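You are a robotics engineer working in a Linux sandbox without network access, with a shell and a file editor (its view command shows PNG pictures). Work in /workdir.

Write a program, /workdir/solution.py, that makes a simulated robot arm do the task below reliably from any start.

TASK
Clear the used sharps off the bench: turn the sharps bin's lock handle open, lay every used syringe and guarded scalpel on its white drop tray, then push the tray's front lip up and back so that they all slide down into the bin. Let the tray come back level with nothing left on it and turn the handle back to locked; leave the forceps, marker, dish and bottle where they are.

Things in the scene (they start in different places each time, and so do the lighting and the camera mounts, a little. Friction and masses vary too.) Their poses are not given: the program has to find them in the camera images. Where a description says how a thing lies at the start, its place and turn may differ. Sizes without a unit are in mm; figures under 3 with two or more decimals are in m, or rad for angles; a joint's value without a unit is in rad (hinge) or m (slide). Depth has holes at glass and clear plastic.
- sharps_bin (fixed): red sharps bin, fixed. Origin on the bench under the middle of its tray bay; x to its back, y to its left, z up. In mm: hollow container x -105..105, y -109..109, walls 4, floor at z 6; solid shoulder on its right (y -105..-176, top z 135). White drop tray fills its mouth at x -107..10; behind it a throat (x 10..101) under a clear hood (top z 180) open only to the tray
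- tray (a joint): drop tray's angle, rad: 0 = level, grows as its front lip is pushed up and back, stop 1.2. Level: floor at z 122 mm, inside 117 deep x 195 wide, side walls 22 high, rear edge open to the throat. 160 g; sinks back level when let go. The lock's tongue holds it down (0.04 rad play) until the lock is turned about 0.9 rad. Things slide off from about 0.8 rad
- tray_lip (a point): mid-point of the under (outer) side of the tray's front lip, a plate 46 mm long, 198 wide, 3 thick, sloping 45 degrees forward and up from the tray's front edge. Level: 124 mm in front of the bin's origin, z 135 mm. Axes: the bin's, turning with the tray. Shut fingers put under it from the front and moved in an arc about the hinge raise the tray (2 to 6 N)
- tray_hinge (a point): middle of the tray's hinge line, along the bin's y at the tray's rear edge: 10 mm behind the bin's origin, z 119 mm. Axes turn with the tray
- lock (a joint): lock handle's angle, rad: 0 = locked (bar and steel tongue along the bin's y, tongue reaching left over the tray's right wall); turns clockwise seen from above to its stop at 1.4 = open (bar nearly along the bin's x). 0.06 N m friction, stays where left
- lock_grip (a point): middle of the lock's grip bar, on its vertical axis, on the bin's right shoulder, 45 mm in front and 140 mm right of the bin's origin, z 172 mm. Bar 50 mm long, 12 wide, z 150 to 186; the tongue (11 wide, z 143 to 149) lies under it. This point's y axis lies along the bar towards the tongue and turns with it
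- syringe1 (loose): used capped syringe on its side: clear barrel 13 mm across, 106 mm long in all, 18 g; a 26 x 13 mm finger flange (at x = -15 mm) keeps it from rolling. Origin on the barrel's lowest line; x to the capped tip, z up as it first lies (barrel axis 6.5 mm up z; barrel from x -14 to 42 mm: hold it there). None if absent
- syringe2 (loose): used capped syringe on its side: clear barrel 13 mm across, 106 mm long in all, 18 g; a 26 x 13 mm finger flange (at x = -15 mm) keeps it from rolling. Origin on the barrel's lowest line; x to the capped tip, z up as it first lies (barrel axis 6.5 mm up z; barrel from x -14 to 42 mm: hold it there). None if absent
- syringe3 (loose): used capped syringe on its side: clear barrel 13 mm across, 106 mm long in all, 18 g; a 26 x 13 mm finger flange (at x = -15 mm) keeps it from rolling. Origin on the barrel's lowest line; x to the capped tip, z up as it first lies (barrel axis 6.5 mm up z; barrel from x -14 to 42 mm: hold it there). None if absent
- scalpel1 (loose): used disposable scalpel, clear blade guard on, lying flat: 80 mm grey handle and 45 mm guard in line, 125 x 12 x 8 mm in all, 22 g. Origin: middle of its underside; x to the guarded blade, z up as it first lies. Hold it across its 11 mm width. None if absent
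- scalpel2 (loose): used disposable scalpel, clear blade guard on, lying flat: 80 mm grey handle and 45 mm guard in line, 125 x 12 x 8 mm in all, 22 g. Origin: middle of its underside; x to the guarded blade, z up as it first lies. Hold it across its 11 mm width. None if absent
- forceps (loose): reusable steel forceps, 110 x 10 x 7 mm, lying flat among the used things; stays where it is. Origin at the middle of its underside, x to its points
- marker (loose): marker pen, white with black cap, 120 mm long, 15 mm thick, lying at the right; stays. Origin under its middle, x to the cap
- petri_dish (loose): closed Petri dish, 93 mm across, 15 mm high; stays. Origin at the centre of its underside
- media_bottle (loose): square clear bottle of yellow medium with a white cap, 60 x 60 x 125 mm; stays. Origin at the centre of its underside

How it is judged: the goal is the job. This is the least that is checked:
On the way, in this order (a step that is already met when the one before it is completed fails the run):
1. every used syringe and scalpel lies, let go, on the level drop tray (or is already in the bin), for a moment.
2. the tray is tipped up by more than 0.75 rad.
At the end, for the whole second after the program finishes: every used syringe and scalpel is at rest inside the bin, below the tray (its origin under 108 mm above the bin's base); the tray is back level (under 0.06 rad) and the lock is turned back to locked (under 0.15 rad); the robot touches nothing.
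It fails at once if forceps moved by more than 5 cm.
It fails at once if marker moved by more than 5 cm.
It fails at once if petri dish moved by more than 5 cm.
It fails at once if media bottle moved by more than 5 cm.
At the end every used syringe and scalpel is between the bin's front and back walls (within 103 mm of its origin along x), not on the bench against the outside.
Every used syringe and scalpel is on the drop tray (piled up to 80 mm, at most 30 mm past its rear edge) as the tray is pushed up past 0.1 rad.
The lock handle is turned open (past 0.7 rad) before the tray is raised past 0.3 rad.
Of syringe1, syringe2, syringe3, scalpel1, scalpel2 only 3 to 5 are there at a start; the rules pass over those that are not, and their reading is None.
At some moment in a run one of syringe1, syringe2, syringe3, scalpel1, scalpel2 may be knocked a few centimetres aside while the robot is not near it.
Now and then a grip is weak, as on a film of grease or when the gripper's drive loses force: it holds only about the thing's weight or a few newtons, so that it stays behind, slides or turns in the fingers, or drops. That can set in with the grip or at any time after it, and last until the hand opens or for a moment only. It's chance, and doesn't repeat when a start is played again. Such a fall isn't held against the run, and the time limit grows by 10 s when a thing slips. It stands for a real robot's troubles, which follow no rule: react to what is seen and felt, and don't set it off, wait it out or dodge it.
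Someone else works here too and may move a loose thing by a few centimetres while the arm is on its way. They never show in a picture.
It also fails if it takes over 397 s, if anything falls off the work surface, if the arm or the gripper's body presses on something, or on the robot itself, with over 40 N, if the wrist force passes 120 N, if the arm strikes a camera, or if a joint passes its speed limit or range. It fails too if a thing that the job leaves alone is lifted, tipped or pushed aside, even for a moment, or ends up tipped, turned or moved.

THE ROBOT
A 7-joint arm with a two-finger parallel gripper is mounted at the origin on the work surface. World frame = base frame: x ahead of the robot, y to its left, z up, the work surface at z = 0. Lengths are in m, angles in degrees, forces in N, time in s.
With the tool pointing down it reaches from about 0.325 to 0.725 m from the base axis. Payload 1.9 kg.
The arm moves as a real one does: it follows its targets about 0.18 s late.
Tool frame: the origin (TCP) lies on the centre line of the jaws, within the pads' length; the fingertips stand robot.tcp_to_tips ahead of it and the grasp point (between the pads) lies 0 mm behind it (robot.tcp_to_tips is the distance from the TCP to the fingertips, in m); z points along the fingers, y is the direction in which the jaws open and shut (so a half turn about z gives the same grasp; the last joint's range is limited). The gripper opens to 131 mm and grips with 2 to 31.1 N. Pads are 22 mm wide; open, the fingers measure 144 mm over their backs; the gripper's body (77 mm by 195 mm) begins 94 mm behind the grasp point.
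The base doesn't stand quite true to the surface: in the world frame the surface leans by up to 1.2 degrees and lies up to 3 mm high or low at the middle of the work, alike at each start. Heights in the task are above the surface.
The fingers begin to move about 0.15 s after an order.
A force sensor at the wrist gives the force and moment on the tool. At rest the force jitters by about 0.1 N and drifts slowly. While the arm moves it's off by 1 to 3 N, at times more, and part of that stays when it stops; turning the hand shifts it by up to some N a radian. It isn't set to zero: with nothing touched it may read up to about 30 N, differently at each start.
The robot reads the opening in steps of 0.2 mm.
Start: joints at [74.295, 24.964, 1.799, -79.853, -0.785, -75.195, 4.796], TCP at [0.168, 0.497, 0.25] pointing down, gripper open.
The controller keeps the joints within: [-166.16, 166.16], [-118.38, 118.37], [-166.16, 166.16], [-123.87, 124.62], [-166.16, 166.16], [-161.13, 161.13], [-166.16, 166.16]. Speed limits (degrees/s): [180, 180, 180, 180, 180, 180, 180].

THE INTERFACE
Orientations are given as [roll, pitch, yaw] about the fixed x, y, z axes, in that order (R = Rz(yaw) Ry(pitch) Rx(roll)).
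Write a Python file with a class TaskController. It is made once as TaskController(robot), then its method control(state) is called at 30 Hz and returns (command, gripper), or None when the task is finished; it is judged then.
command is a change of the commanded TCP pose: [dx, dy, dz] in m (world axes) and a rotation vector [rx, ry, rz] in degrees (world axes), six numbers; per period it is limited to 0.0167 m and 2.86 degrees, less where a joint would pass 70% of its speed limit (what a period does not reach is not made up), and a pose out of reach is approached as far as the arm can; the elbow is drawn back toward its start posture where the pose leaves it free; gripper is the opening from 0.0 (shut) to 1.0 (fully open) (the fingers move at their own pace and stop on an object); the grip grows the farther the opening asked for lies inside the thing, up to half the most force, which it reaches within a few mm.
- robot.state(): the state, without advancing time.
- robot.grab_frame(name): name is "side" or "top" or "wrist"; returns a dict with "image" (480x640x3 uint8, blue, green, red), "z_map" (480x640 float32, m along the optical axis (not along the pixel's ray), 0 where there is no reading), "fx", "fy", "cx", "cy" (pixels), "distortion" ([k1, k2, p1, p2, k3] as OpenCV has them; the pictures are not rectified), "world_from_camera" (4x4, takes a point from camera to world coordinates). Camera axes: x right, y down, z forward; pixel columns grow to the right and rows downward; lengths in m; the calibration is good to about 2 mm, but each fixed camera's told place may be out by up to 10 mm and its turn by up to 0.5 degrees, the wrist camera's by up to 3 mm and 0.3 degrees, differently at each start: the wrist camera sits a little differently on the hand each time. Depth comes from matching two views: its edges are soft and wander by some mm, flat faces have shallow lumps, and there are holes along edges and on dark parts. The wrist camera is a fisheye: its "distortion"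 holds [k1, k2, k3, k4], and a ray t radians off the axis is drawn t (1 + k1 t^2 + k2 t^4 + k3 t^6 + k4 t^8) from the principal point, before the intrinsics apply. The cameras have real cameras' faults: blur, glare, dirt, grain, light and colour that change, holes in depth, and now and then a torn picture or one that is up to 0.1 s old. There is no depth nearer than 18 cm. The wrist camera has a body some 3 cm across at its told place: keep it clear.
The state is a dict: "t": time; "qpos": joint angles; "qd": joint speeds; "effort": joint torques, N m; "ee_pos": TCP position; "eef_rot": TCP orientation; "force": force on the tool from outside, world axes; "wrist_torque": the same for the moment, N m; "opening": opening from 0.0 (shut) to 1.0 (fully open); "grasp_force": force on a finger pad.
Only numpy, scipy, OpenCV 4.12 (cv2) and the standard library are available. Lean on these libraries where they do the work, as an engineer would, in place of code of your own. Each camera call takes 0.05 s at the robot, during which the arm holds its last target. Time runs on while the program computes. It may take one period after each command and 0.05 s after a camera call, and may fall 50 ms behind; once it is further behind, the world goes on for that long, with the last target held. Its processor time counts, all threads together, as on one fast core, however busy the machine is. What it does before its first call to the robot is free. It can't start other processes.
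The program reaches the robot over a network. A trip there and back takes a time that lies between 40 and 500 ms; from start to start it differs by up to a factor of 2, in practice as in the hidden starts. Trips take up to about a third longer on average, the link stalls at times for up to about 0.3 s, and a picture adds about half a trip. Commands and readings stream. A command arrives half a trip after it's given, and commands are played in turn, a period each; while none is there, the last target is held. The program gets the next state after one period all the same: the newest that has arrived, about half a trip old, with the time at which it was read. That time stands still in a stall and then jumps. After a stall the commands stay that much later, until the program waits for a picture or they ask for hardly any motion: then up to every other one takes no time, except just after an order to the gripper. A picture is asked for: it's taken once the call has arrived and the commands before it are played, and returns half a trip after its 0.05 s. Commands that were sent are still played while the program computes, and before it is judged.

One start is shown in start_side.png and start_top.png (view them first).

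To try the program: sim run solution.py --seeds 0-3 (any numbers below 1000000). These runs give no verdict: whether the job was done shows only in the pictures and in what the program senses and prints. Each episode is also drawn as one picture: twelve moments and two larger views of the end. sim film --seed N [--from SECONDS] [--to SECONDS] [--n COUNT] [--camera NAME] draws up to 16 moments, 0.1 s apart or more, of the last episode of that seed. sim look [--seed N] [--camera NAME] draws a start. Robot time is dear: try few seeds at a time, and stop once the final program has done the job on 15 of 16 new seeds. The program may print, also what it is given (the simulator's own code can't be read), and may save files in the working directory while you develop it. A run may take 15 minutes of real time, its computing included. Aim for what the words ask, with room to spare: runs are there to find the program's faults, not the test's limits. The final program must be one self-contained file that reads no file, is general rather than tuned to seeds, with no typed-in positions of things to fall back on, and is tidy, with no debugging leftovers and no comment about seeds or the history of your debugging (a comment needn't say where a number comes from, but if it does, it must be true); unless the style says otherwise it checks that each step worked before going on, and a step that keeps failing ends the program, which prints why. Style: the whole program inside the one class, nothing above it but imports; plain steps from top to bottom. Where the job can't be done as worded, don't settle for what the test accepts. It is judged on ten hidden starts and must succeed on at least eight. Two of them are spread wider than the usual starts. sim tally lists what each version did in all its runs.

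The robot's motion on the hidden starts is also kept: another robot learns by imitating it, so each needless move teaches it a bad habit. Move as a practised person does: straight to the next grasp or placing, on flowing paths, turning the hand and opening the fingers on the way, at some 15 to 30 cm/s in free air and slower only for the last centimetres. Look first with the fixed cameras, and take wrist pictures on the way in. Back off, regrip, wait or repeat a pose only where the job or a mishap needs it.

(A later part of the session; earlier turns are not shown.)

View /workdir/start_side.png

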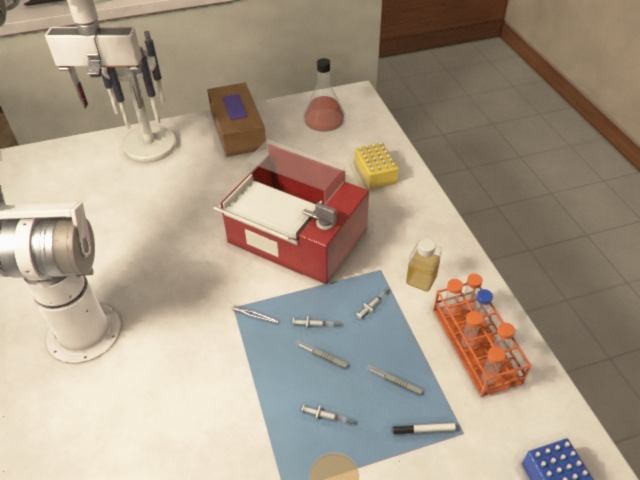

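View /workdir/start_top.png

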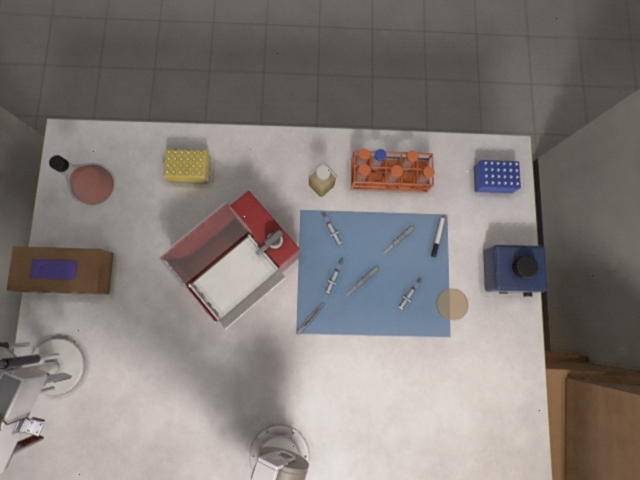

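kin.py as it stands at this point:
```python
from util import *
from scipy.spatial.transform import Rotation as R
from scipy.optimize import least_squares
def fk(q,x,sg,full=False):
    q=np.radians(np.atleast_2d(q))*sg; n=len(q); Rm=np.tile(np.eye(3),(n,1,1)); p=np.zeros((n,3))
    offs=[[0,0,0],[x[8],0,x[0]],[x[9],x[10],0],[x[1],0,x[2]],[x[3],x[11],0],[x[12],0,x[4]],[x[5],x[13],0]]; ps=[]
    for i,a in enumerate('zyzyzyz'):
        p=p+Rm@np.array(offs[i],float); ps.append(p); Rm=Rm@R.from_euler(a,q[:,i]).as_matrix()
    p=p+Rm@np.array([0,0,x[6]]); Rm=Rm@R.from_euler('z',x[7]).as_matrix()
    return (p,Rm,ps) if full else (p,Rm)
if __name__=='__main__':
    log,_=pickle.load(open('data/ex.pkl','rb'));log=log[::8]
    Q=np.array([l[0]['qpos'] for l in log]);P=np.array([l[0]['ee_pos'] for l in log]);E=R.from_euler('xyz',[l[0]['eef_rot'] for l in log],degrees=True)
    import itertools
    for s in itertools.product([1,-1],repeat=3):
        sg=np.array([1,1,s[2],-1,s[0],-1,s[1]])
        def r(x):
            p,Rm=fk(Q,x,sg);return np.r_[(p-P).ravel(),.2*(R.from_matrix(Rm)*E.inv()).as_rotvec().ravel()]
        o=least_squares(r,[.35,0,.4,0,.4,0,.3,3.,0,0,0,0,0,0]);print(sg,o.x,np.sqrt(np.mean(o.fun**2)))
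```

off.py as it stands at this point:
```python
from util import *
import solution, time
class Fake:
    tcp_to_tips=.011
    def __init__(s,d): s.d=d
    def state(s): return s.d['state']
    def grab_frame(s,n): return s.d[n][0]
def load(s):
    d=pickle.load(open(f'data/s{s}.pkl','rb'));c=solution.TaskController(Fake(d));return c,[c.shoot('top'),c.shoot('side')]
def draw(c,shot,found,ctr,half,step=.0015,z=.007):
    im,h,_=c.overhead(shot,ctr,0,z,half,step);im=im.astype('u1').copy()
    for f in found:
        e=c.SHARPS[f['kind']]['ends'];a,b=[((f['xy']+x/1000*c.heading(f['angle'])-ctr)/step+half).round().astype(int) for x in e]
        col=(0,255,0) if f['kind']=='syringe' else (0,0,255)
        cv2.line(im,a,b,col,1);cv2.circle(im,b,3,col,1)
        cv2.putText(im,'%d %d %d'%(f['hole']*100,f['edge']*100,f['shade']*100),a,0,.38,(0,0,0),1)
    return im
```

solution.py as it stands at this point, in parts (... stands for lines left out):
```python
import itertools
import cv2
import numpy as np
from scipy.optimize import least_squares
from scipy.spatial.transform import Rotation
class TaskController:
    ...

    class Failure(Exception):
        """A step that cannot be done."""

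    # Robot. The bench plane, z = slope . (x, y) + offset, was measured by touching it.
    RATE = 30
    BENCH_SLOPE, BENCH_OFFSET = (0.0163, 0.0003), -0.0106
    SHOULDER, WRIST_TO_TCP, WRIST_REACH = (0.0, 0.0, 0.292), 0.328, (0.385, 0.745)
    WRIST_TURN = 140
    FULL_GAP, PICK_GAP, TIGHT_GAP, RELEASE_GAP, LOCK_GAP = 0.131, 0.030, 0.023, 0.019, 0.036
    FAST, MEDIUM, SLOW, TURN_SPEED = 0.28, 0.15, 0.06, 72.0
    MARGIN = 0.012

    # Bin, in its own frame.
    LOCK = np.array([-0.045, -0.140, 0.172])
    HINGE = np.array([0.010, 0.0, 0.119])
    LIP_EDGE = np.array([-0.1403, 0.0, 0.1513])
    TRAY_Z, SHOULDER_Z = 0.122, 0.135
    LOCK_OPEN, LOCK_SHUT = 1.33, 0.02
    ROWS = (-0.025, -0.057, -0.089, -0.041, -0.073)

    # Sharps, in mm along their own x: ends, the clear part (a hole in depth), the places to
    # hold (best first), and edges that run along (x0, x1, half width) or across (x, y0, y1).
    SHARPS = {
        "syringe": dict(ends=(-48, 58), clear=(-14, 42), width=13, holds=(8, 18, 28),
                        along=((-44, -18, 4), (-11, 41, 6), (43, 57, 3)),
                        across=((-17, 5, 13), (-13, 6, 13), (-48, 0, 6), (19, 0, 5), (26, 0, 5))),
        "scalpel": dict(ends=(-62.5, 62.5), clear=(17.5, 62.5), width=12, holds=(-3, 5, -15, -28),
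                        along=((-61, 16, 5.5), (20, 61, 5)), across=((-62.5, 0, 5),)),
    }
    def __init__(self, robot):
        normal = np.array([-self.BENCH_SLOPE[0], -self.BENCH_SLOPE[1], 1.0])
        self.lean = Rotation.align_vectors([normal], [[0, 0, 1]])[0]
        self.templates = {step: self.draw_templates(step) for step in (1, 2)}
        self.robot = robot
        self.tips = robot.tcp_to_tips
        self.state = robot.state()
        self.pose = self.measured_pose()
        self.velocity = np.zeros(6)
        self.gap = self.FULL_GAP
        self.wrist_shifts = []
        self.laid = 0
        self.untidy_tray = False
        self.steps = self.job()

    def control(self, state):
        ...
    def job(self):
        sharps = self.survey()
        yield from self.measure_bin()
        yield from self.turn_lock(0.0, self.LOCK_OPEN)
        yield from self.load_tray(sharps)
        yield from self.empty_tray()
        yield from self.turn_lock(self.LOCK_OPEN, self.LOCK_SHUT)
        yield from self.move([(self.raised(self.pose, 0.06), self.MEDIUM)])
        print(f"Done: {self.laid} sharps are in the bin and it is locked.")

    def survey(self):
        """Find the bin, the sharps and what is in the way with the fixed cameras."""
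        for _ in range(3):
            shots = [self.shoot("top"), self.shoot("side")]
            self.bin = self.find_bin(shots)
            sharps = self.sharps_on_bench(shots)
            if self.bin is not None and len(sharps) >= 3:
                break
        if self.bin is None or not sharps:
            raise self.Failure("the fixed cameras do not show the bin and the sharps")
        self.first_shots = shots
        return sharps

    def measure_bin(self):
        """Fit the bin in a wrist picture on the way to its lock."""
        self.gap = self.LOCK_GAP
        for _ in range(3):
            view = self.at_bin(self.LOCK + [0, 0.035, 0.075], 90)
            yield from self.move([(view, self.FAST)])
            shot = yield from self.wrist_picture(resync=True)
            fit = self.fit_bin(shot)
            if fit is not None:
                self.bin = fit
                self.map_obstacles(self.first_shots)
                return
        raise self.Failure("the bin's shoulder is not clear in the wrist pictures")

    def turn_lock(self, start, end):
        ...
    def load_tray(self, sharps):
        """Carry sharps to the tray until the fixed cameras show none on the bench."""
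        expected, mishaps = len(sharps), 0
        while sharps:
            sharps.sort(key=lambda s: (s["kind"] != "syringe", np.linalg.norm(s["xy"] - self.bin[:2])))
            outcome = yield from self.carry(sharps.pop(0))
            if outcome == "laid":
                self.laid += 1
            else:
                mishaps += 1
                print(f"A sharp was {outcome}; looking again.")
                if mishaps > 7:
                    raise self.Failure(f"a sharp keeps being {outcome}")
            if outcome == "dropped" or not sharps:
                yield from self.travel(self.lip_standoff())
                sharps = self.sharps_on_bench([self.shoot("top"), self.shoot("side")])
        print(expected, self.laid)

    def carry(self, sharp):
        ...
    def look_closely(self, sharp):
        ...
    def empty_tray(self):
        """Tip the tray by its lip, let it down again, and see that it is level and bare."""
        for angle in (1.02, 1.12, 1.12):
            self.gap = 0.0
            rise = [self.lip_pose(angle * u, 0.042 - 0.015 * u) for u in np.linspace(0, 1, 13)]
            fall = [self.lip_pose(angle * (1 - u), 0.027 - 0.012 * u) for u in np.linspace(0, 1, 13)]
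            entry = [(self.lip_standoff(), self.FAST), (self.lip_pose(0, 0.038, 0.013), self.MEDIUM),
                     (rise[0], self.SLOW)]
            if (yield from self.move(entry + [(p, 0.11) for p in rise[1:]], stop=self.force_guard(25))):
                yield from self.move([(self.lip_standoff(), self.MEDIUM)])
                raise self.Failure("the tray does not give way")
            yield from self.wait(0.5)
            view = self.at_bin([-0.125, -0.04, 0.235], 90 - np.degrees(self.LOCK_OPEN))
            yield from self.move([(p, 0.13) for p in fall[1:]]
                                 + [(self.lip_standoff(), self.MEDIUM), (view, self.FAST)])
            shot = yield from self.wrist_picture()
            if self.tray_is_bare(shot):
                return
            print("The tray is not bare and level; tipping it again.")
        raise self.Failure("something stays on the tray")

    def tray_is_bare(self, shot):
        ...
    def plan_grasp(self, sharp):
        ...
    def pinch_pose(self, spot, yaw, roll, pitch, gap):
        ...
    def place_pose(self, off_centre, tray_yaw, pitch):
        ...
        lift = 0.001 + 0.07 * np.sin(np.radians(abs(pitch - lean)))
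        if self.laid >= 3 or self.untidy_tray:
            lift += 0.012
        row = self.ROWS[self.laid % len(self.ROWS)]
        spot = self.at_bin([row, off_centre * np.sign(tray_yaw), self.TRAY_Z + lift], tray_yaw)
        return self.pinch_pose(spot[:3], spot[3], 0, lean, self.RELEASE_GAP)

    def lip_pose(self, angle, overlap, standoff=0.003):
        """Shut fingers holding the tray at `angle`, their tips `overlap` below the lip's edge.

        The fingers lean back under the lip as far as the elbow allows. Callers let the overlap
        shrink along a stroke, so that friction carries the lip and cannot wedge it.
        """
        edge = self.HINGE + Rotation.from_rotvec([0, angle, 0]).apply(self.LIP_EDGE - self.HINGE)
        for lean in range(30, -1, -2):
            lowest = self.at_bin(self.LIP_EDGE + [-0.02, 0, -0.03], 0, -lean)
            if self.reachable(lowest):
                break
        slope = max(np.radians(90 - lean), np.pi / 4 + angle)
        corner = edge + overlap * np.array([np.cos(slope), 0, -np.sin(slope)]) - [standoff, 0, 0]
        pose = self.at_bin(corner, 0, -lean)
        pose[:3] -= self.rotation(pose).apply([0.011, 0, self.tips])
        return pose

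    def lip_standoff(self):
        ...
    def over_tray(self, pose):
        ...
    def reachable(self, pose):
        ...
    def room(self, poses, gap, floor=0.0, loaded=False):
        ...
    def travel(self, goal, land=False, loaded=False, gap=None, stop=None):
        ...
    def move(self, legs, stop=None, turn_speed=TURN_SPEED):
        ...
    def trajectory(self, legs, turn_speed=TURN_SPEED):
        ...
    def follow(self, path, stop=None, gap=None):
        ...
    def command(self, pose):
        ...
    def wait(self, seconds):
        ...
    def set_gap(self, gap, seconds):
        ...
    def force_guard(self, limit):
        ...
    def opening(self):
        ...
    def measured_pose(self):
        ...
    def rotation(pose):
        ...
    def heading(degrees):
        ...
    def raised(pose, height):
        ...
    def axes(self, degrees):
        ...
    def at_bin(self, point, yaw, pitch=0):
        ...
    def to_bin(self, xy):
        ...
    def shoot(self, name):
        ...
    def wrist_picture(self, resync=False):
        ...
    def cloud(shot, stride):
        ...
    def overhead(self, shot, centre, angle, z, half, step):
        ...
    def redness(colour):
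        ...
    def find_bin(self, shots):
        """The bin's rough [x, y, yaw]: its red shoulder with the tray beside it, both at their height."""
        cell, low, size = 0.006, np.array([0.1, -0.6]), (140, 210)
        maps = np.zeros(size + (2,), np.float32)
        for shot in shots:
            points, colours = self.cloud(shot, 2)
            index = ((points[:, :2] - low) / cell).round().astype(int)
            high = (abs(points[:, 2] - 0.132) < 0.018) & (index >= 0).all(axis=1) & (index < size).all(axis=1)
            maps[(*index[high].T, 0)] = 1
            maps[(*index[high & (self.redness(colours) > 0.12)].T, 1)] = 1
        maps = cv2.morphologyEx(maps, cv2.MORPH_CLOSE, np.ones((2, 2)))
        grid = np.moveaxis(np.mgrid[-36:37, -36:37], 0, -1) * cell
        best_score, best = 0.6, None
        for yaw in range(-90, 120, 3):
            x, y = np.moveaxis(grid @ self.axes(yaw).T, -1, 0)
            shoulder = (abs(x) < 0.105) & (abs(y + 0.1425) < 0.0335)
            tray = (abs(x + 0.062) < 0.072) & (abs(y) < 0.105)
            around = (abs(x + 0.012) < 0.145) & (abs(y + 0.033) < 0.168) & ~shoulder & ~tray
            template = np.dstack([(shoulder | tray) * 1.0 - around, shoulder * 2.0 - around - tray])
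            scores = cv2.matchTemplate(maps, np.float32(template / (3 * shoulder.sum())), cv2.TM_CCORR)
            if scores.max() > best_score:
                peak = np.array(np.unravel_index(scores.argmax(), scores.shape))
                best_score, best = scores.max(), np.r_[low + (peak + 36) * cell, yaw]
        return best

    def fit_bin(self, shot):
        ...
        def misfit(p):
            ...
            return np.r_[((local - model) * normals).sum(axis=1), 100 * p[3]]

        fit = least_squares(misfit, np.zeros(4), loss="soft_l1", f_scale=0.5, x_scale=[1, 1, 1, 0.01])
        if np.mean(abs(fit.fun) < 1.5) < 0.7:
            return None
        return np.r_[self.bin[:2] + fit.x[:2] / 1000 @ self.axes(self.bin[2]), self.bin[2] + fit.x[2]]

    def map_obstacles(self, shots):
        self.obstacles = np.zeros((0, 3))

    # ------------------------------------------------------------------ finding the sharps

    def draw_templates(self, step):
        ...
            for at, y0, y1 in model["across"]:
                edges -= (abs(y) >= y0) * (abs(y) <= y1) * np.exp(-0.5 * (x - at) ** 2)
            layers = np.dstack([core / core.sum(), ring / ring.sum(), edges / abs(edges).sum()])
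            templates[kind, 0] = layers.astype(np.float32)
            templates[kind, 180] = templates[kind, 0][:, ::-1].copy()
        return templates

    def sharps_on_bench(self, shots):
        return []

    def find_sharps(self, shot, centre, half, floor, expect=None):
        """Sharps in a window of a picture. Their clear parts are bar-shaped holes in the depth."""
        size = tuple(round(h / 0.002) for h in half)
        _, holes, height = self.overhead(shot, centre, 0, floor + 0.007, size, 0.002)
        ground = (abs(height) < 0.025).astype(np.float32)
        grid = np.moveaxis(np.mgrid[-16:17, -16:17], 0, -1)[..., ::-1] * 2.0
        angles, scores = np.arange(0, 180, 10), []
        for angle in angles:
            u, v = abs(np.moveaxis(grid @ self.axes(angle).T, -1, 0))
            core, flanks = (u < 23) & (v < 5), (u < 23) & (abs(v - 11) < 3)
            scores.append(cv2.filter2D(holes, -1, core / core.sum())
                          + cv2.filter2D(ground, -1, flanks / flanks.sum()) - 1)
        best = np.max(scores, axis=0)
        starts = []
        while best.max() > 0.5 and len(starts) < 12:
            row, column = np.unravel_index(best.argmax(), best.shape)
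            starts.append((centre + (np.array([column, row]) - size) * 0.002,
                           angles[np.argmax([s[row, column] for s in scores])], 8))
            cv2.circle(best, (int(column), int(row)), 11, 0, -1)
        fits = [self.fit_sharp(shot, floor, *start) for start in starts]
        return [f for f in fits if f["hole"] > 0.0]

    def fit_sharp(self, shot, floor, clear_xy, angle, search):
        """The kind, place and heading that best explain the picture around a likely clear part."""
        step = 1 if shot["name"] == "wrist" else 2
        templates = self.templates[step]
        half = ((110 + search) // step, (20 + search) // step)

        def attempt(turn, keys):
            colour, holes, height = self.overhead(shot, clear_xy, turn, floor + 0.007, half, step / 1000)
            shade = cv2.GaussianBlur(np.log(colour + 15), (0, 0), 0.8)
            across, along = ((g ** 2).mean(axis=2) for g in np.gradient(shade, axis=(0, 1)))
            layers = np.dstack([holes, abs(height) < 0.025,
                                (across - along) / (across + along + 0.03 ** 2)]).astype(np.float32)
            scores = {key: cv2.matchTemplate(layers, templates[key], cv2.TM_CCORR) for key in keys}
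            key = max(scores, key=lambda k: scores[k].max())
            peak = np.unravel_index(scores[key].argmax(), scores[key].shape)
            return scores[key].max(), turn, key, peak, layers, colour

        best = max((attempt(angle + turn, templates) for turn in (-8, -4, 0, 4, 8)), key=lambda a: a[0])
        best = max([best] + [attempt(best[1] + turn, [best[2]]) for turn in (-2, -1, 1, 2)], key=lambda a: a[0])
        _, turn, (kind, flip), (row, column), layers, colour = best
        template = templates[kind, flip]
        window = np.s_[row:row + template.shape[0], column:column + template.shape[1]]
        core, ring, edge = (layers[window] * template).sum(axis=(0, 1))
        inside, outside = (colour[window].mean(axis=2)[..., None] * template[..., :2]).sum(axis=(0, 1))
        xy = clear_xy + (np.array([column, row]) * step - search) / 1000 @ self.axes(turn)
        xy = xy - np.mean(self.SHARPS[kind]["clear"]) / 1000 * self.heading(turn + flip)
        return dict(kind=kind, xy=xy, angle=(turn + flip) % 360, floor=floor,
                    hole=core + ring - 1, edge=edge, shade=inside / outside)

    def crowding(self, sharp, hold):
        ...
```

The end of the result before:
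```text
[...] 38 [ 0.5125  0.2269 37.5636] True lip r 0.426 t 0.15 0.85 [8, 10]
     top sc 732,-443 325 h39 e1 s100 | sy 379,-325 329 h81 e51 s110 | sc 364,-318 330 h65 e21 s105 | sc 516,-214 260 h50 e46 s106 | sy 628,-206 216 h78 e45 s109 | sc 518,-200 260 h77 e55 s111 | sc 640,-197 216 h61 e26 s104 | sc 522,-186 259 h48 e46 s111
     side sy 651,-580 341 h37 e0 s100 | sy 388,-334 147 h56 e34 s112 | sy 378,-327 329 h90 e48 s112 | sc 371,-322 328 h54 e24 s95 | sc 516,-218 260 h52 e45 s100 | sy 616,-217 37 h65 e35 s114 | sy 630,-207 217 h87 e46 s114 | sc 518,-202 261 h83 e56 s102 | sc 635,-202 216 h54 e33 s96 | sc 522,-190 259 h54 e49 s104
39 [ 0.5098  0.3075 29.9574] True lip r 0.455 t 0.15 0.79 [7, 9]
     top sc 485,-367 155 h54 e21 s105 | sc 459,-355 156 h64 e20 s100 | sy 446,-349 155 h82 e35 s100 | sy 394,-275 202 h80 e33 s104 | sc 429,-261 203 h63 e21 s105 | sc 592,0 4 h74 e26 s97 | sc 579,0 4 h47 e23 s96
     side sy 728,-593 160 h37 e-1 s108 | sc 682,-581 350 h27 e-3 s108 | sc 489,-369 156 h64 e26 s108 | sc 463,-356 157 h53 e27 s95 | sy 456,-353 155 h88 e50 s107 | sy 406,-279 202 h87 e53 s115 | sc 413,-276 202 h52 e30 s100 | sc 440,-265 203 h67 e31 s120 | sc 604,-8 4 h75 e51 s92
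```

```bash
cd /workdir; cat > ik.py <<'E'
from kin import *
X=np.array([.2818,0,.4262,0,.3527,0,.3276,np.pi,0,0,.0831,-.0745,0,-.0467]);SG=np.array([1,1,1,-1,1,-1,1])
Q0=np.array([74.295,24.964,1.799,-79.853,-0.785,-75.195,4.796])
E
python3 - <<'E'
from ik import *
log,_=pickle.load(open('data/ex.pkl','rb'))
for l in log[420:480:3]:
    st=l[0];Rm=R.from_euler('xyz',st['eef_rot'],degrees=True).as_matrix();w=st['ee_pos']-.328*Rm[:,2]-[0,0,.282]
    print('%.3f'%np.linalg.norm(w),st['qpos'].round(0))
E
cat > t2.py <<'E'
from off import *
o=[]
for s in [4,11,36,37,18,25,12,34]:
    c,sh=load(s);r=[]
    for x in sh:
        im,h,z=c.overhead(x,np.array([.72,-.15]),0,.06,(75,130),.002)
        r.append(im.astype('u1'))
        P,col=c.cloud(x,1);m=np.zeros((261,151));I=((P[:,:2]-[.72,-.15])/.004+[37,65]).round().astype(int);k=(I>=0).all(1)&(I<[75,130]).all(1)
        H=np.zeros((130,75));np.maximum.at(H,(I[k,1],I[k,0]),P[k,2]);H=cv2.resize(H,(151,261),interpolation=0)
        r.append(cv2.applyColorMap(np.clip(H/.15*255,0,255).astype('u1'),cv2.COLORMAP_TURBO));r.append(np.dstack([h*255]*3).astype('u1'))
    o.append(np.hstack(r))
cv2.imwrite('m.png',np.vstack([np.hstack(o[i:i+2]) for i in range(0,8,2)]))
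E
python3 t2.py
```

View /workdir/m.png

```text
0.503 [ -17.   14.    2. -101.   -0.  -65.    5.]
0.503 [ -17.   14.    1. -101.   -0.  -65.    5.]
0.502 [ -16.   14.    1. -101.   -0.  -65.    5.]
0.499 [ -16.   14.    1. -102.   -0.  -64.    5.]
0.494 [ -16.   13.    1. -102.   -0.  -63.    5.]
0.487 [ -15.   12.    0. -104.   -0.  -61.    5.]
0.478 [ -15.   12.   -0. -105.   -0.  -59.    5.]
0.465 [ -14.   10.   -1. -108.   -0.  -55.    5.]
0.454 [ -13.    9.   -2. -110.   -1.  -52.    5.]
0.436 [ -12.    8.   -3. -113.   -1.  -48.    6.]
0.421 [ -11.    7.   -3. -115.   -1.  -44.    6.]
0.404 [ -10.    6.   -4. -118.   -2.  -39.    7.]
0.386 [  -7.    5.   -7. -121.   -3.  -34.    8.]
0.371 [  -2.    5.  -12. -122.   -2.  -30.    8.]
0.355 [   7.    7.  -21. -123.    0.  -26.    7.]
0.343 [  15.    9.  -29. -124.    4.  -23.    4.]
0.334 [  21.   11.  -35. -124.    9.  -20.   -0.]
0.328 [  24.   12.  -39. -124.   13.  -19.   -3.]
0.324 [  27.   13.  -42. -124.   16.  -18.   -6.]
0.321 [  28.   13.  -43. -124.   18.  -17.   -8.]
```

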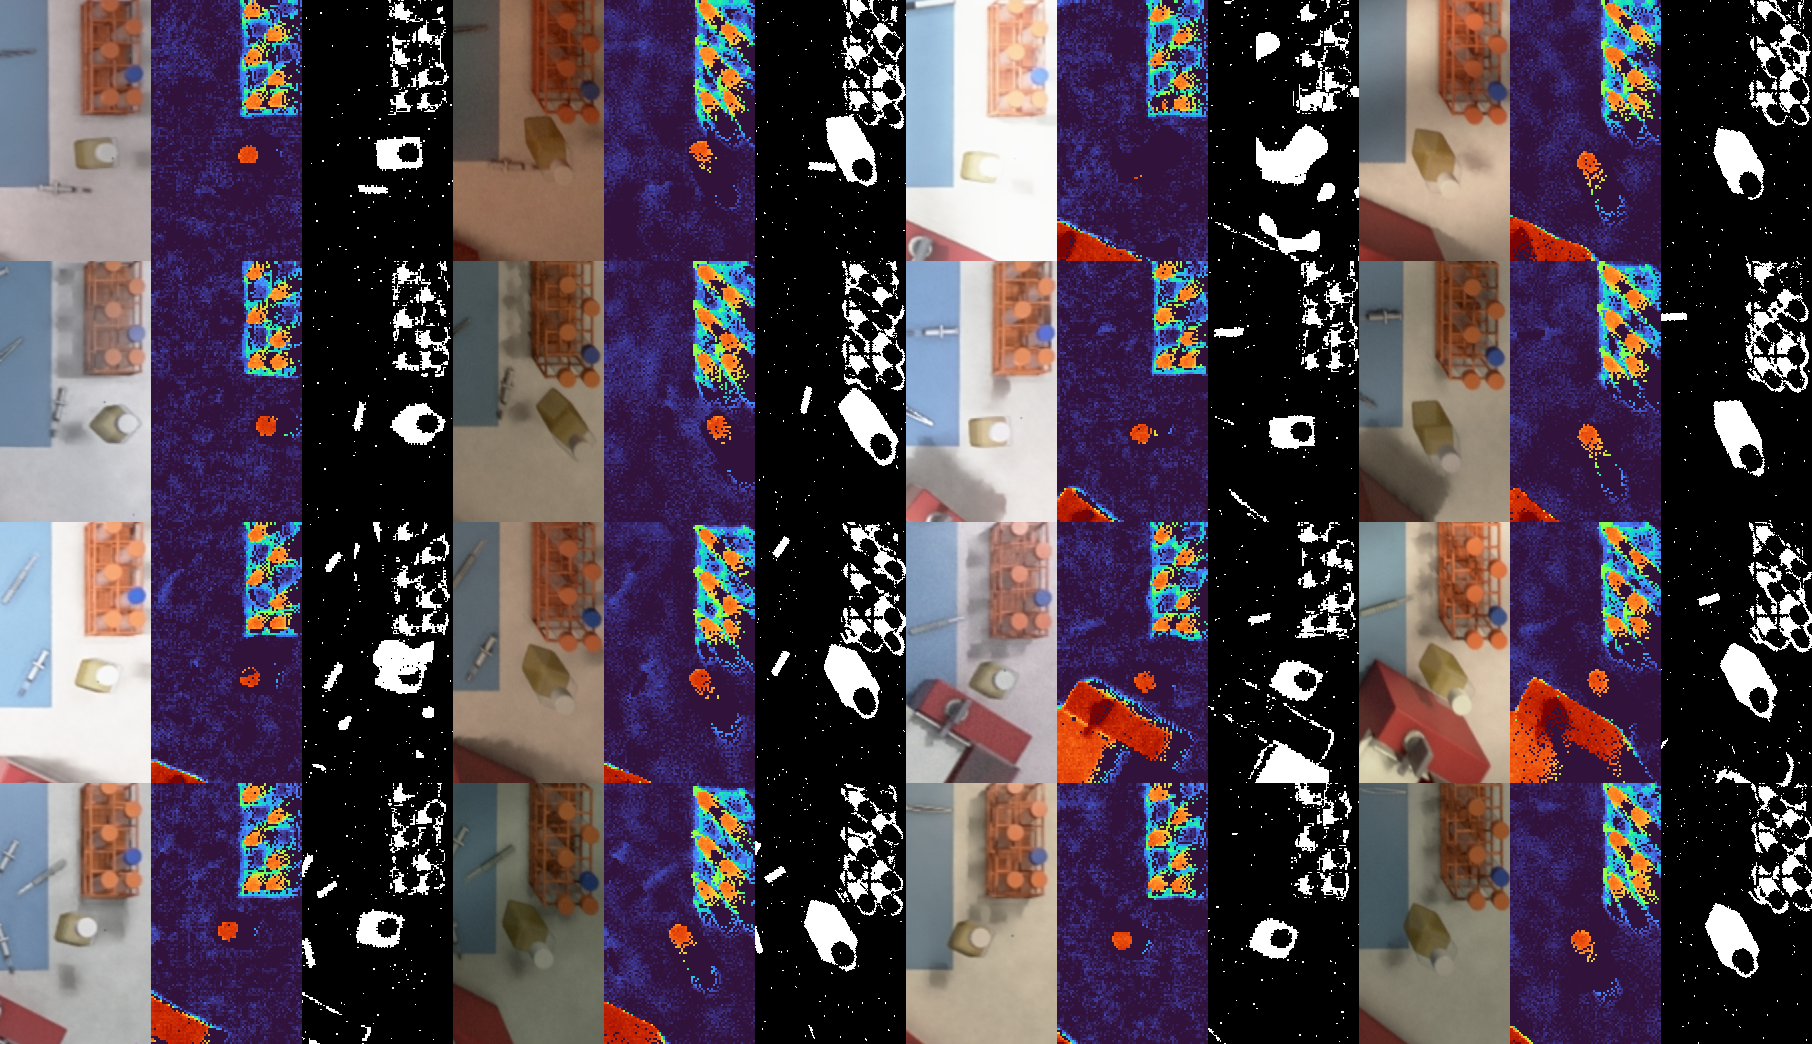

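```bash
cd /workdir; cat > p1.py <<'E'
s=open('solution.py').read()
def rep(a,b):
    global s
    assert s.count(a)==1,(a,s.count(a)); s=s.replace(a,b)
def fn(name,body):
    global s
    i=s.index(f'    def {name}(');import re
    m=re.search(r'\n\n    (def |@|# ---)',s[i:]);j=i+m.start() if m else len(s)
    s=s[:i]+body.strip('\n')+(s[j:] if m else '\n')
def save(): open('solution.py','w').write(s)
E
cat > p.py <<'E'
exec(open('p1.py').read())
rep("(0.385, 0.745)","(0.382, 0.745)")
rep("        self.wrist_shifts = []\n","        self.wrist_shifts = []\n        self.fixed_shift = np.zeros(2)\n")
rep("""        sharps = self.survey()
        yield from self.measure_bin()
""","""        sharps, points = self.survey()
        yield from self.measure_bin()
        for sharp in sharps:
            sharp["xy"] += self.fixed_shift
        self.map_obstacles(points + np.r_[self.fixed_shift, 0])
""")
fn('survey','''
    def survey(self):
        """Find the bin, the sharps and the points of all else with the fixed cameras."""
        for _ in range(3):
            shots = [self.shoot("top"), self.shoot("side")]
            sharps = self.sharps_on_bench(shots)
            self.bin = self.find_bin(shots)
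            if self.bin is not None and len(sharps) >= 3:
                break
        if self.bin is None or not sharps:
            raise self.Failure("the fixed cameras do not show the bin and the sharps")
        fit = self.fit_bin(shots[0])
        if fit is not None:
            self.bin = fit
        return sharps, np.vstack([self.cloud(shot, 1, solid=True)[0] for shot in shots])
''')
rep("""                self.bin = fit
                self.map_obstacles(self.first_shots)
""","""                rough, self.bin = self.at_bin(self.LOCK, 0), fit
                self.fixed_shift = (self.at_bin(self.LOCK, 0) - rough)[:2]
""")
fn('cloud','''
    def cloud(shot, stride, solid=False):
        """Points and colours from a fixed camera; `solid` keeps only surfaces well above the bench."""
        depth = shot["depth"]
        valid = depth > 0
        if solid:
            square = np.ones((3, 3))
            valid &= cv2.dilate(depth, square) - cv2.erode(np.where(valid, depth, np.float32(9)), square) < 0.03
            down = shot["R"][2] @ np.linalg.inv(shot["K"])
            slope = down[0] * np.arange(depth.shape[1]) + down[1] * np.arange(depth.shape[0])[:, None]
            valid &= shot["t"][2] + depth * (slope + down[2]) > 0.02
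        v, u = np.multiply(np.nonzero(valid[::stride, ::stride]), stride)
        rays = cv2.undistortPoints(np.c_[u, v].astype(float)[:, None], shot["K"], shot["D"])[:, 0]
        points = np.c_[rays, np.ones(len(rays))] * depth[v, u, None]
        return points @ shot["R"].T + shot["t"], shot["image"][v, u]
''')
rep("self.cloud(shot, 2)","self.cloud(shot, 1, solid=True)")
fn('map_obstacles','''
    def map_obstacles(self, points):
        """Points on the tops and sides of the bin and of everything else that stands on the bench."""
        cell, low, size = 0.005, np.array([0.22, -0.75]), (150, 280)
        x, y = self.to_bin(points[:, :2]).T
        index = ((points[:, :2] - low) / cell).round().astype(int)
        keep = ((index >= 0).all(axis=1) & (index < size).all(axis=1) & (abs(points[:, 2] - 0.14) < 0.11)
                & ~((abs(x + 0.018) < 0.138) & (abs(y + 0.033) < 0.156)))
        heights = np.zeros(size, np.float32)
        np.maximum.at(heights, tuple(index[keep].T), points[keep, 2])
        heights = cv2.medianBlur(cv2.morphologyEx(heights, cv2.MORPH_CLOSE, np.ones((3, 3))), 3)

        # A small high island is a bottle's cap; the clear body under it has no depth.
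        count, labels, stats, centres = cv2.connectedComponentsWithStats(np.uint8(heights > 0))
        for label in range(1, count):
            cap = (labels == label) & (heights > 0.105)
            if stats[label, cv2.CC_STAT_AREA] < 160 and cap.sum() >= 10:
                spread = np.linalg.norm(np.moveaxis(np.indices(size), 0, -1) - np.argwhere(cap).mean(axis=0), axis=2)
                heights[labels == label] = 0
                heights[spread * cell < 0.042] = 0.102
                heights[spread * cell < 0.021] = 0.126

        grid = low + np.moveaxis(np.indices(size), 0, -1) * cell
        x, y = np.moveaxis(self.to_bin(grid), -1, 0)
        for x0, x1, y0, y1, top in self.BIN_BLOCKS:
            heights[(x > x0 - 0.001) & (x < x1 + 0.001) & (y > y0 - 0.001) & (y < y1 + 0.001)] = top
        foot, rods = cv2.erode(heights, np.ones((3, 3))), []
        for drop in np.arange(0, 0.2, 0.012):
            side = heights - drop > (foot if drop else 0)
            rods.append(np.c_[grid[side], heights[side] - drop])
        self.obstacles = np.vstack(rods)
''')
rep("    LOCK_OPEN,","""    BIN_BLOCKS = ((-0.105, 0.105, -0.176, 0.109, 0.135), (-0.107, 0.010, -0.103, 0.103, 0.144),
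                  (-0.141, -0.124, -0.099, 0.099, 0.153), (-0.124, -0.107, -0.099, 0.099, 0.138),
                  (-0.107, 0.010, -0.097, 0.097, 0.122), (0.010, 0.105, -0.109, 0.109, 0.180),
                  (-0.072, -0.018, -0.152, -0.128, 0.186))
    LOCK_OPEN,""")
fn('sharps_on_bench','''
    def sharps_on_bench(self, shots):
        """The sharps that the fixed cameras show; the side camera is lined up with the top one on them."""
        top, side = (self.find_sharps(shot, np.array([0.5, -0.05]), (0.32, 0.56), 0.0) for shot in shots)
        pairs = [(a, b) for a in top for b in side if np.linalg.norm(a["clear"] - b["clear"]) < 0.03
                 and abs(np.sin(np.radians(a["angle"] - b["angle"]))) < 0.35]
        shift = np.median([a["clear"] - b["clear"] for a, b in pairs], axis=0) if pairs else np.zeros(2)
        shots[1]["t"][:2] += shift
        for sharp in side:
            sharp["xy"] += shift
            sharp["clear"] += shift
        sharps = []
        for sharp in sorted(top + side, key=lambda s: -s["hole"] - s["edge"]):
            twice = any(sharp is seen for pair in pairs for seen in pair)
            if (twice or (sharp["hole"] > 0.7 and sharp["edge"] > 0.22)) and not self.known(sharp, sharps):
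                sharps.append(sharp)
        for sharp in sharps:
            sharp["xy"] += self.fixed_shift
        return sharps

    def known(self, sharp, others):
        """Whether a sharp's clear part lies on one of the others."""
        offsets = (abs((sharp["clear"] - o["clear"]) @ self.axes(o["angle"]).T) for o in others)
        return any(along < 0.04 and across < 0.012 for along, across in offsets)
''')
i=s.index("        starts = []\n");j=s.index("    def fit_sharp")
s=s[:i]+'''        fits = []
        while best.max() > 0.62 and len(fits) < 12:
            row, column = np.unravel_index(best.argmax(), best.shape)
            angle, peak = angles[np.argmax([s[row, column] for s in scores])], np.array([column, row])
            fits.append(self.fit_sharp(shot, floor, centre + (peak - size) * 0.002, angle, 8))
            cv2.line(best, *np.int32(peak + np.outer([-13, 13], self.heading(angle))), 0, 11)
        # Glare leaves holes without an outline; the marker's black cap leaves a dark one.
        return [f for f in fits if f["hole"] > 0.62 and f["edge"] > 0.15 and f["shade"] > 0.65]

'''+s[j:]
rep("""        xy = clear_xy + (np.array([column, row]) * step - search) / 1000 @ self.axes(turn)
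        xy = xy - np.mean""","""        clear = clear_xy + (np.array([column, row]) * step - search) / 1000 @ self.axes(turn)
        xy = clear - np.mean""")
rep("dict(kind=kind, xy=xy,","dict(kind=kind, xy=xy, clear=clear,")
rep("""            rise = [self.lip_pose(angle * u, 0.042 - 0.015 * u) for u in np.linspace(0, 1, 13)]
            fall = [self.lip_pose(angle * (1 - u), 0.027 - 0.012 * u) for u in np.linspace(0, 1, 13)]
            entry = [(self.lip_standoff(), self.FAST), (self.lip_pose(0, 0.038, 0.013), self.MEDIUM),
                     (rise[0], self.SLOW)]
            if (yield from self.move(entry + [(p, 0.11) for p in rise[1:]], stop=self.force_guard(25))):
""","""            stroke = np.linspace(0, 1, 13)
            rise = [self.lip_pose(angle * u, 0.034 - 0.010 * u, -0.002) for u in stroke]
            fall = [self.lip_pose(angle * (1 - u), np.interp(u, [0, 0.4, 1], [0.024, 0.034, 0.026]), 0.004)
                    for u in stroke]
            entry = [(self.lip_standoff(), self.FAST), (self.lip_pose(0, 0.054, 0.013), self.MEDIUM),
                     (self.lip_pose(0, 0.054, 0.004), self.SLOW), (rise[0], self.SLOW)]
            if (yield from self.move(entry + [(p, 0.11) for p in rise[1:]], stop=self.force_guard(25))):
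""")
rep("overlap, standoff=0.003)","overlap, standoff)")
rep("""        for lean in range(30, -1, -2):
            lowest = self.at_bin(self.LIP_EDGE + [-0.02, 0, -0.03], 0, -lean)
            if self.reachable(lowest):
                break
""","""        for lean in range(30, -1, -1):
            if self.reachable(self.at_bin(self.LIP_EDGE + [0.04 * np.sin(np.radians(lean)) - 0.022, 0, -0.04],
                                          0, -lean)):
                break
""")
save()
E
python3 p.py
cat > t3.py <<'E'
from off import *
for s in range(40):
    c,sh=load(s);t=time.process_time();S,P=c.survey();t1=time.process_time();c.map_obstacles(P);t2=time.process_time()
    out=[]
    for g in S:
        c.pose=c.at_bin(np.array([-.05,0,.13]),-90)
        t3=time.process_time();p=c.plan_grasp(g);dt=time.process_time()-t3
        out.append('%s r%d y%d %d/%d'%(g['kind'][:2],p['room']*1000,*p['grasp'][3:])+(' t%.2f'%dt if dt>.06 else ''))
    print(s,len(S),'%.2f %.2f'%(t1-t,t2-t1),len(c.obstacles),'bottle',(abs(c.obstacles[:,2]-.126)<1e-5).sum(),'lean',c.lip_pose(0,.03,0)[5],' | '.join(out))
E
OMP_NUM_THREADS=1 python3 t3.py
```

```text
0 3 0.85 0.01 16295 bottle 265 lean -15.0 sc r50 y-25 0/0 | sc r13 y-23 0/-20 | sy r50 y-91 0/0
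1 5 1.01 0.01 16648 bottle 294 lean -14.0 sc r50 y-78 0/0 | sc r50 y-23 0/0 | sy r50 y43 0/0 | sy r30 y-96 0/0 | sy r50 y20 0/0
2 5 0.89 0.01 16617 bottle 313 lean -11.0 sc r50 y-2 0/0 | sy r50 y-143 0/0 | sc r50 y-89 0/0 | sy r50 y-139 0/0 | sy r50 y1 0/0
3 5 0.89 0.01 16789 bottle 308 lean -18.0 sc r50 y10 0/0 | sc r50 y31 0/0 | sy r50 y9 0/0 | sy r50 y-8 0/0 | sy r50 y-36 0/0
4 3 0.84 0.01 17234 bottle 312 lean -7.0 sc r50 y-120 0/0 | sc r50 y1 0/0 | sy r13 y3 0/-20
5 5 0.97 0.01 16953 bottle 304 lean -19.0 sy r50 y-82 0/0 | sy r50 y-134 0/0 | sc r50 y-32 0/0 | sc r50 y-91 0/0 | sy r39 y-131 0/0
6 5 0.94 0.01 16882 bottle 344 lean -22.0 sy r50 y-25 0/0 | sy r50 y-34 0/0 | sc r50 y9 0/0 | sc r50 y-48 0/0 | sy r17 y-9 6/0
7 4 0.85 0.01 16514 bottle 278 lean -10.0 sc r21 y-55 0/0 | sy r50 y-10 0/0 | sy r35 y-102 0/0 | sy r50 y-14 0/0
8 4 0.92 0.01 16506 bottle 280 lean -26.0 sy r50 y-63 0/0 | sc r50 y-84 0/0 | sc r50 y-75 0/0 | sy r26 y-138 0/0
9 5 0.98 0.01 17180 bottle 317 lean -18.0 sc r49 y-132 0/0 | sc r50 y-12 0/0 | sy r50 y23 0/0 | sy r37 y-15 0/0 | sy r50 y-18 0/0
10 5 0.96 0.01 16463 bottle 280 lean -9.0 sy r50 y-59 0/0 | sc r50 y-126 0/0 | sc r50 y24 0/0 | sy r50 y-48 0/0 | sy r50 y-132 0/0
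11 3 1.09 0.01 16901 bottle 302 lean -18.0 sc r50 y-107 0/0 | sy r50 y-78 0/0 | sy r50 y-97 0/0
12 5 0.90 0.01 16633 bottle 271 lean -6.0 sy r50 y-144 0/0 | sy r50 y-60 0/0 | sy r14 y-106 0/30 | sc r15 y-32 6/0 | sc r50 y-49 0/0
13 5 0.93 0.01 16483 bottle 297 lean -15.0 sc r50 y-134 0/0 | sy r24 y-111 0/20 | sc r50 y37 0/0 | sy r50 y-12 0/0 | sy r50 y-54 0/0
14 3 0.78 0.01 16624 bottle 270 lean -27.0 sy r50 y-29 0/0 | sc r50 y-25 0/0 | sc r41 y-60 0/0
15 4 0.88 0.01 16776 bottle 307 lean -30.0 sc r14 y-96 6/0 | sc r26 y17 0/-10 | sy r50 y-92 0/0 | sy r10 y-1 12/-20 t0.12
16 4 0.89 0.01 16448 bottle 276 lean -7.0 sy r50 y-122 0/0 | sy r50 y-144 0/0 | sc r50 y-6 0/0 | sy r50 y-140 0/0
17 4 0.83 0.01 16401 bottle 274 lean -22.0 sc r50 y-118 0/0 | sy r32 y-122 0/0 | sy r50 y-85 0/0 | sc r14 y-84 0/30
18 4 1.05 0.01 16615 bottle 292 lean -27.0 sy r13 y-60 0/-10 | sy r50 y-87 0/0 | sc r50 y-66 0/0 | sc r37 y-57 0/0
19 5 0.95 0.01 16345 bottle 259 lean -9.0 sy r50 y-20 0/0 | sc r50 y-92 0/0 | sy r50 y11 0/0 | sy r50 y20 0/0 | sc r50 y-77 0/0
20 3 0.91 0.01 16661 bottle 296 lean -14.0 sc r50 y-24 0/0 | sy r50 y-40 0/0 | sc r50 y4 0/0
21 3 0.87 0.01 16235 bottle 264 lean -14.0 sc r50 y-141 0/0 | sy r50 y-127 0/0 | sy r50 y-41 0/0
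22 4 0.92 0.01 17138 bottle 314 lean -16.0 sc r50 y0 0/0 | sc r27 y-59 0/0 | sy r48 y-67 0/0 | sy r50 y-54 0/0
23 3 0.87 0.01 17307 bottle 358 lean -6.0 sc r40 y-145 0/0 | sy r31 y13 0/0 | sy r50 y-31 0/0
24 5 0.95 0.01 16800 bottle 310 lean -22.0 sc r50 y-107 0/0 | sc r50 y-3 0/0 | sy r50 y-117 0/0 | sy r50 y-14 0/0 | sy r43 y-60 0/0
25 3 0.80 0.01 16626 bottle 308 lean -27.0 sc r50 y-71 0/0 | sy r50 y-98 0/0 | sc r12 y-18 0/0
26 5 0.92 0.01 16825 bottle 274 lean -17.0 sy r16 y-105 6/10 | sc r50 y9 0/0 | sy r50 y-57 0/0 | sy r50 y-74 0/0 | sc r50 y-116 0/0
27 4 0.82 0.01 16563 bottle 266 lean -28.0 sy r50 y-124 0/0 | sc r20 y-53 0/30 | sc r50 y-82 0/0 | sy r50 y-18 0/0
28 4 0.87 0.01 16516 bottle 285 lean -24.0 sy r21 y-106 0/0 | sc r50 y-4 0/0 | sy r50 y-74 0/0 | sy r50 y-51 0/0
29 3 0.81 0.01 16741 bottle 309 lean -23.0 sy r50 y-56 0/0 | sy r50 y-41 0/0 | sy r46 y-31 0/0
30 4 0.86 0.01 17037 bottle 304 lean -12.0 sy r50 y28 0/0 | sy r50 y-18 0/0 | sc r25 y-62 0/-20 | sc r20 y-24 0/30
31 5 0.94 0.01 16400 bottle 272 lean -11.0 sc r50 y27 0/0 | sy r50 y-44 0/0 | sy r42 y-77 0/0 | sc r20 y-74 12/0 | sy r15 y0 0/-10
32 4 0.86 0.01 16441 bottle 310 lean -15.0 sy r50 y-71 0/0 | sy r50 y-56 0/0 | sy r50 y-16 0/0 | sc r50 y-105 0/0
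33 3 0.83 0.01 16585 bottle 252 lean -9.0 sc r25 y-57 0/0 | sy r50 y-96 0/0 | sy r14 y-25 0/30
34 4 0.88 0.01 16784 bottle 301 lean -12.0 sc r50 y-119 0/0 | sy r50 y38 0/0 | sy r50 y7 0/0 | sc r50 y-77 0/0
35 4 0.82 0.01 16679 bottle 279 lean -15.0 sc r50 y-69 0/0 | sc r50 y-99 0/0 | sy r50 y-56 0/0 | sy r13 y-29 0/0
36 4 0.83 0.01 16710 bottle 308 lean -11.0 sc r50 y-97 0/0 | sc r50 y-15 0/0 | sy r50 y-23 0/0 | sy r14 y-77 0/-30
37 3 0.77 0.01 16978 bottle 310 lean -21.0 sc r50 y-31 0/0 | sy r50 y20 0/0 | sy r50 y-2 0/0
38 3 0.77 0.01 16589 bottle 273 lean -10.0 sc r50 y-99 0/0 | sy r50 y-31 0/0 | sy r50 y37 0/0
39 3 0.79 0.01 16569 bottle 273 lean -15.0 sy r50 y22 0/0 | sy r50 y-25 0/0 | sc r31 y4 0/0
```

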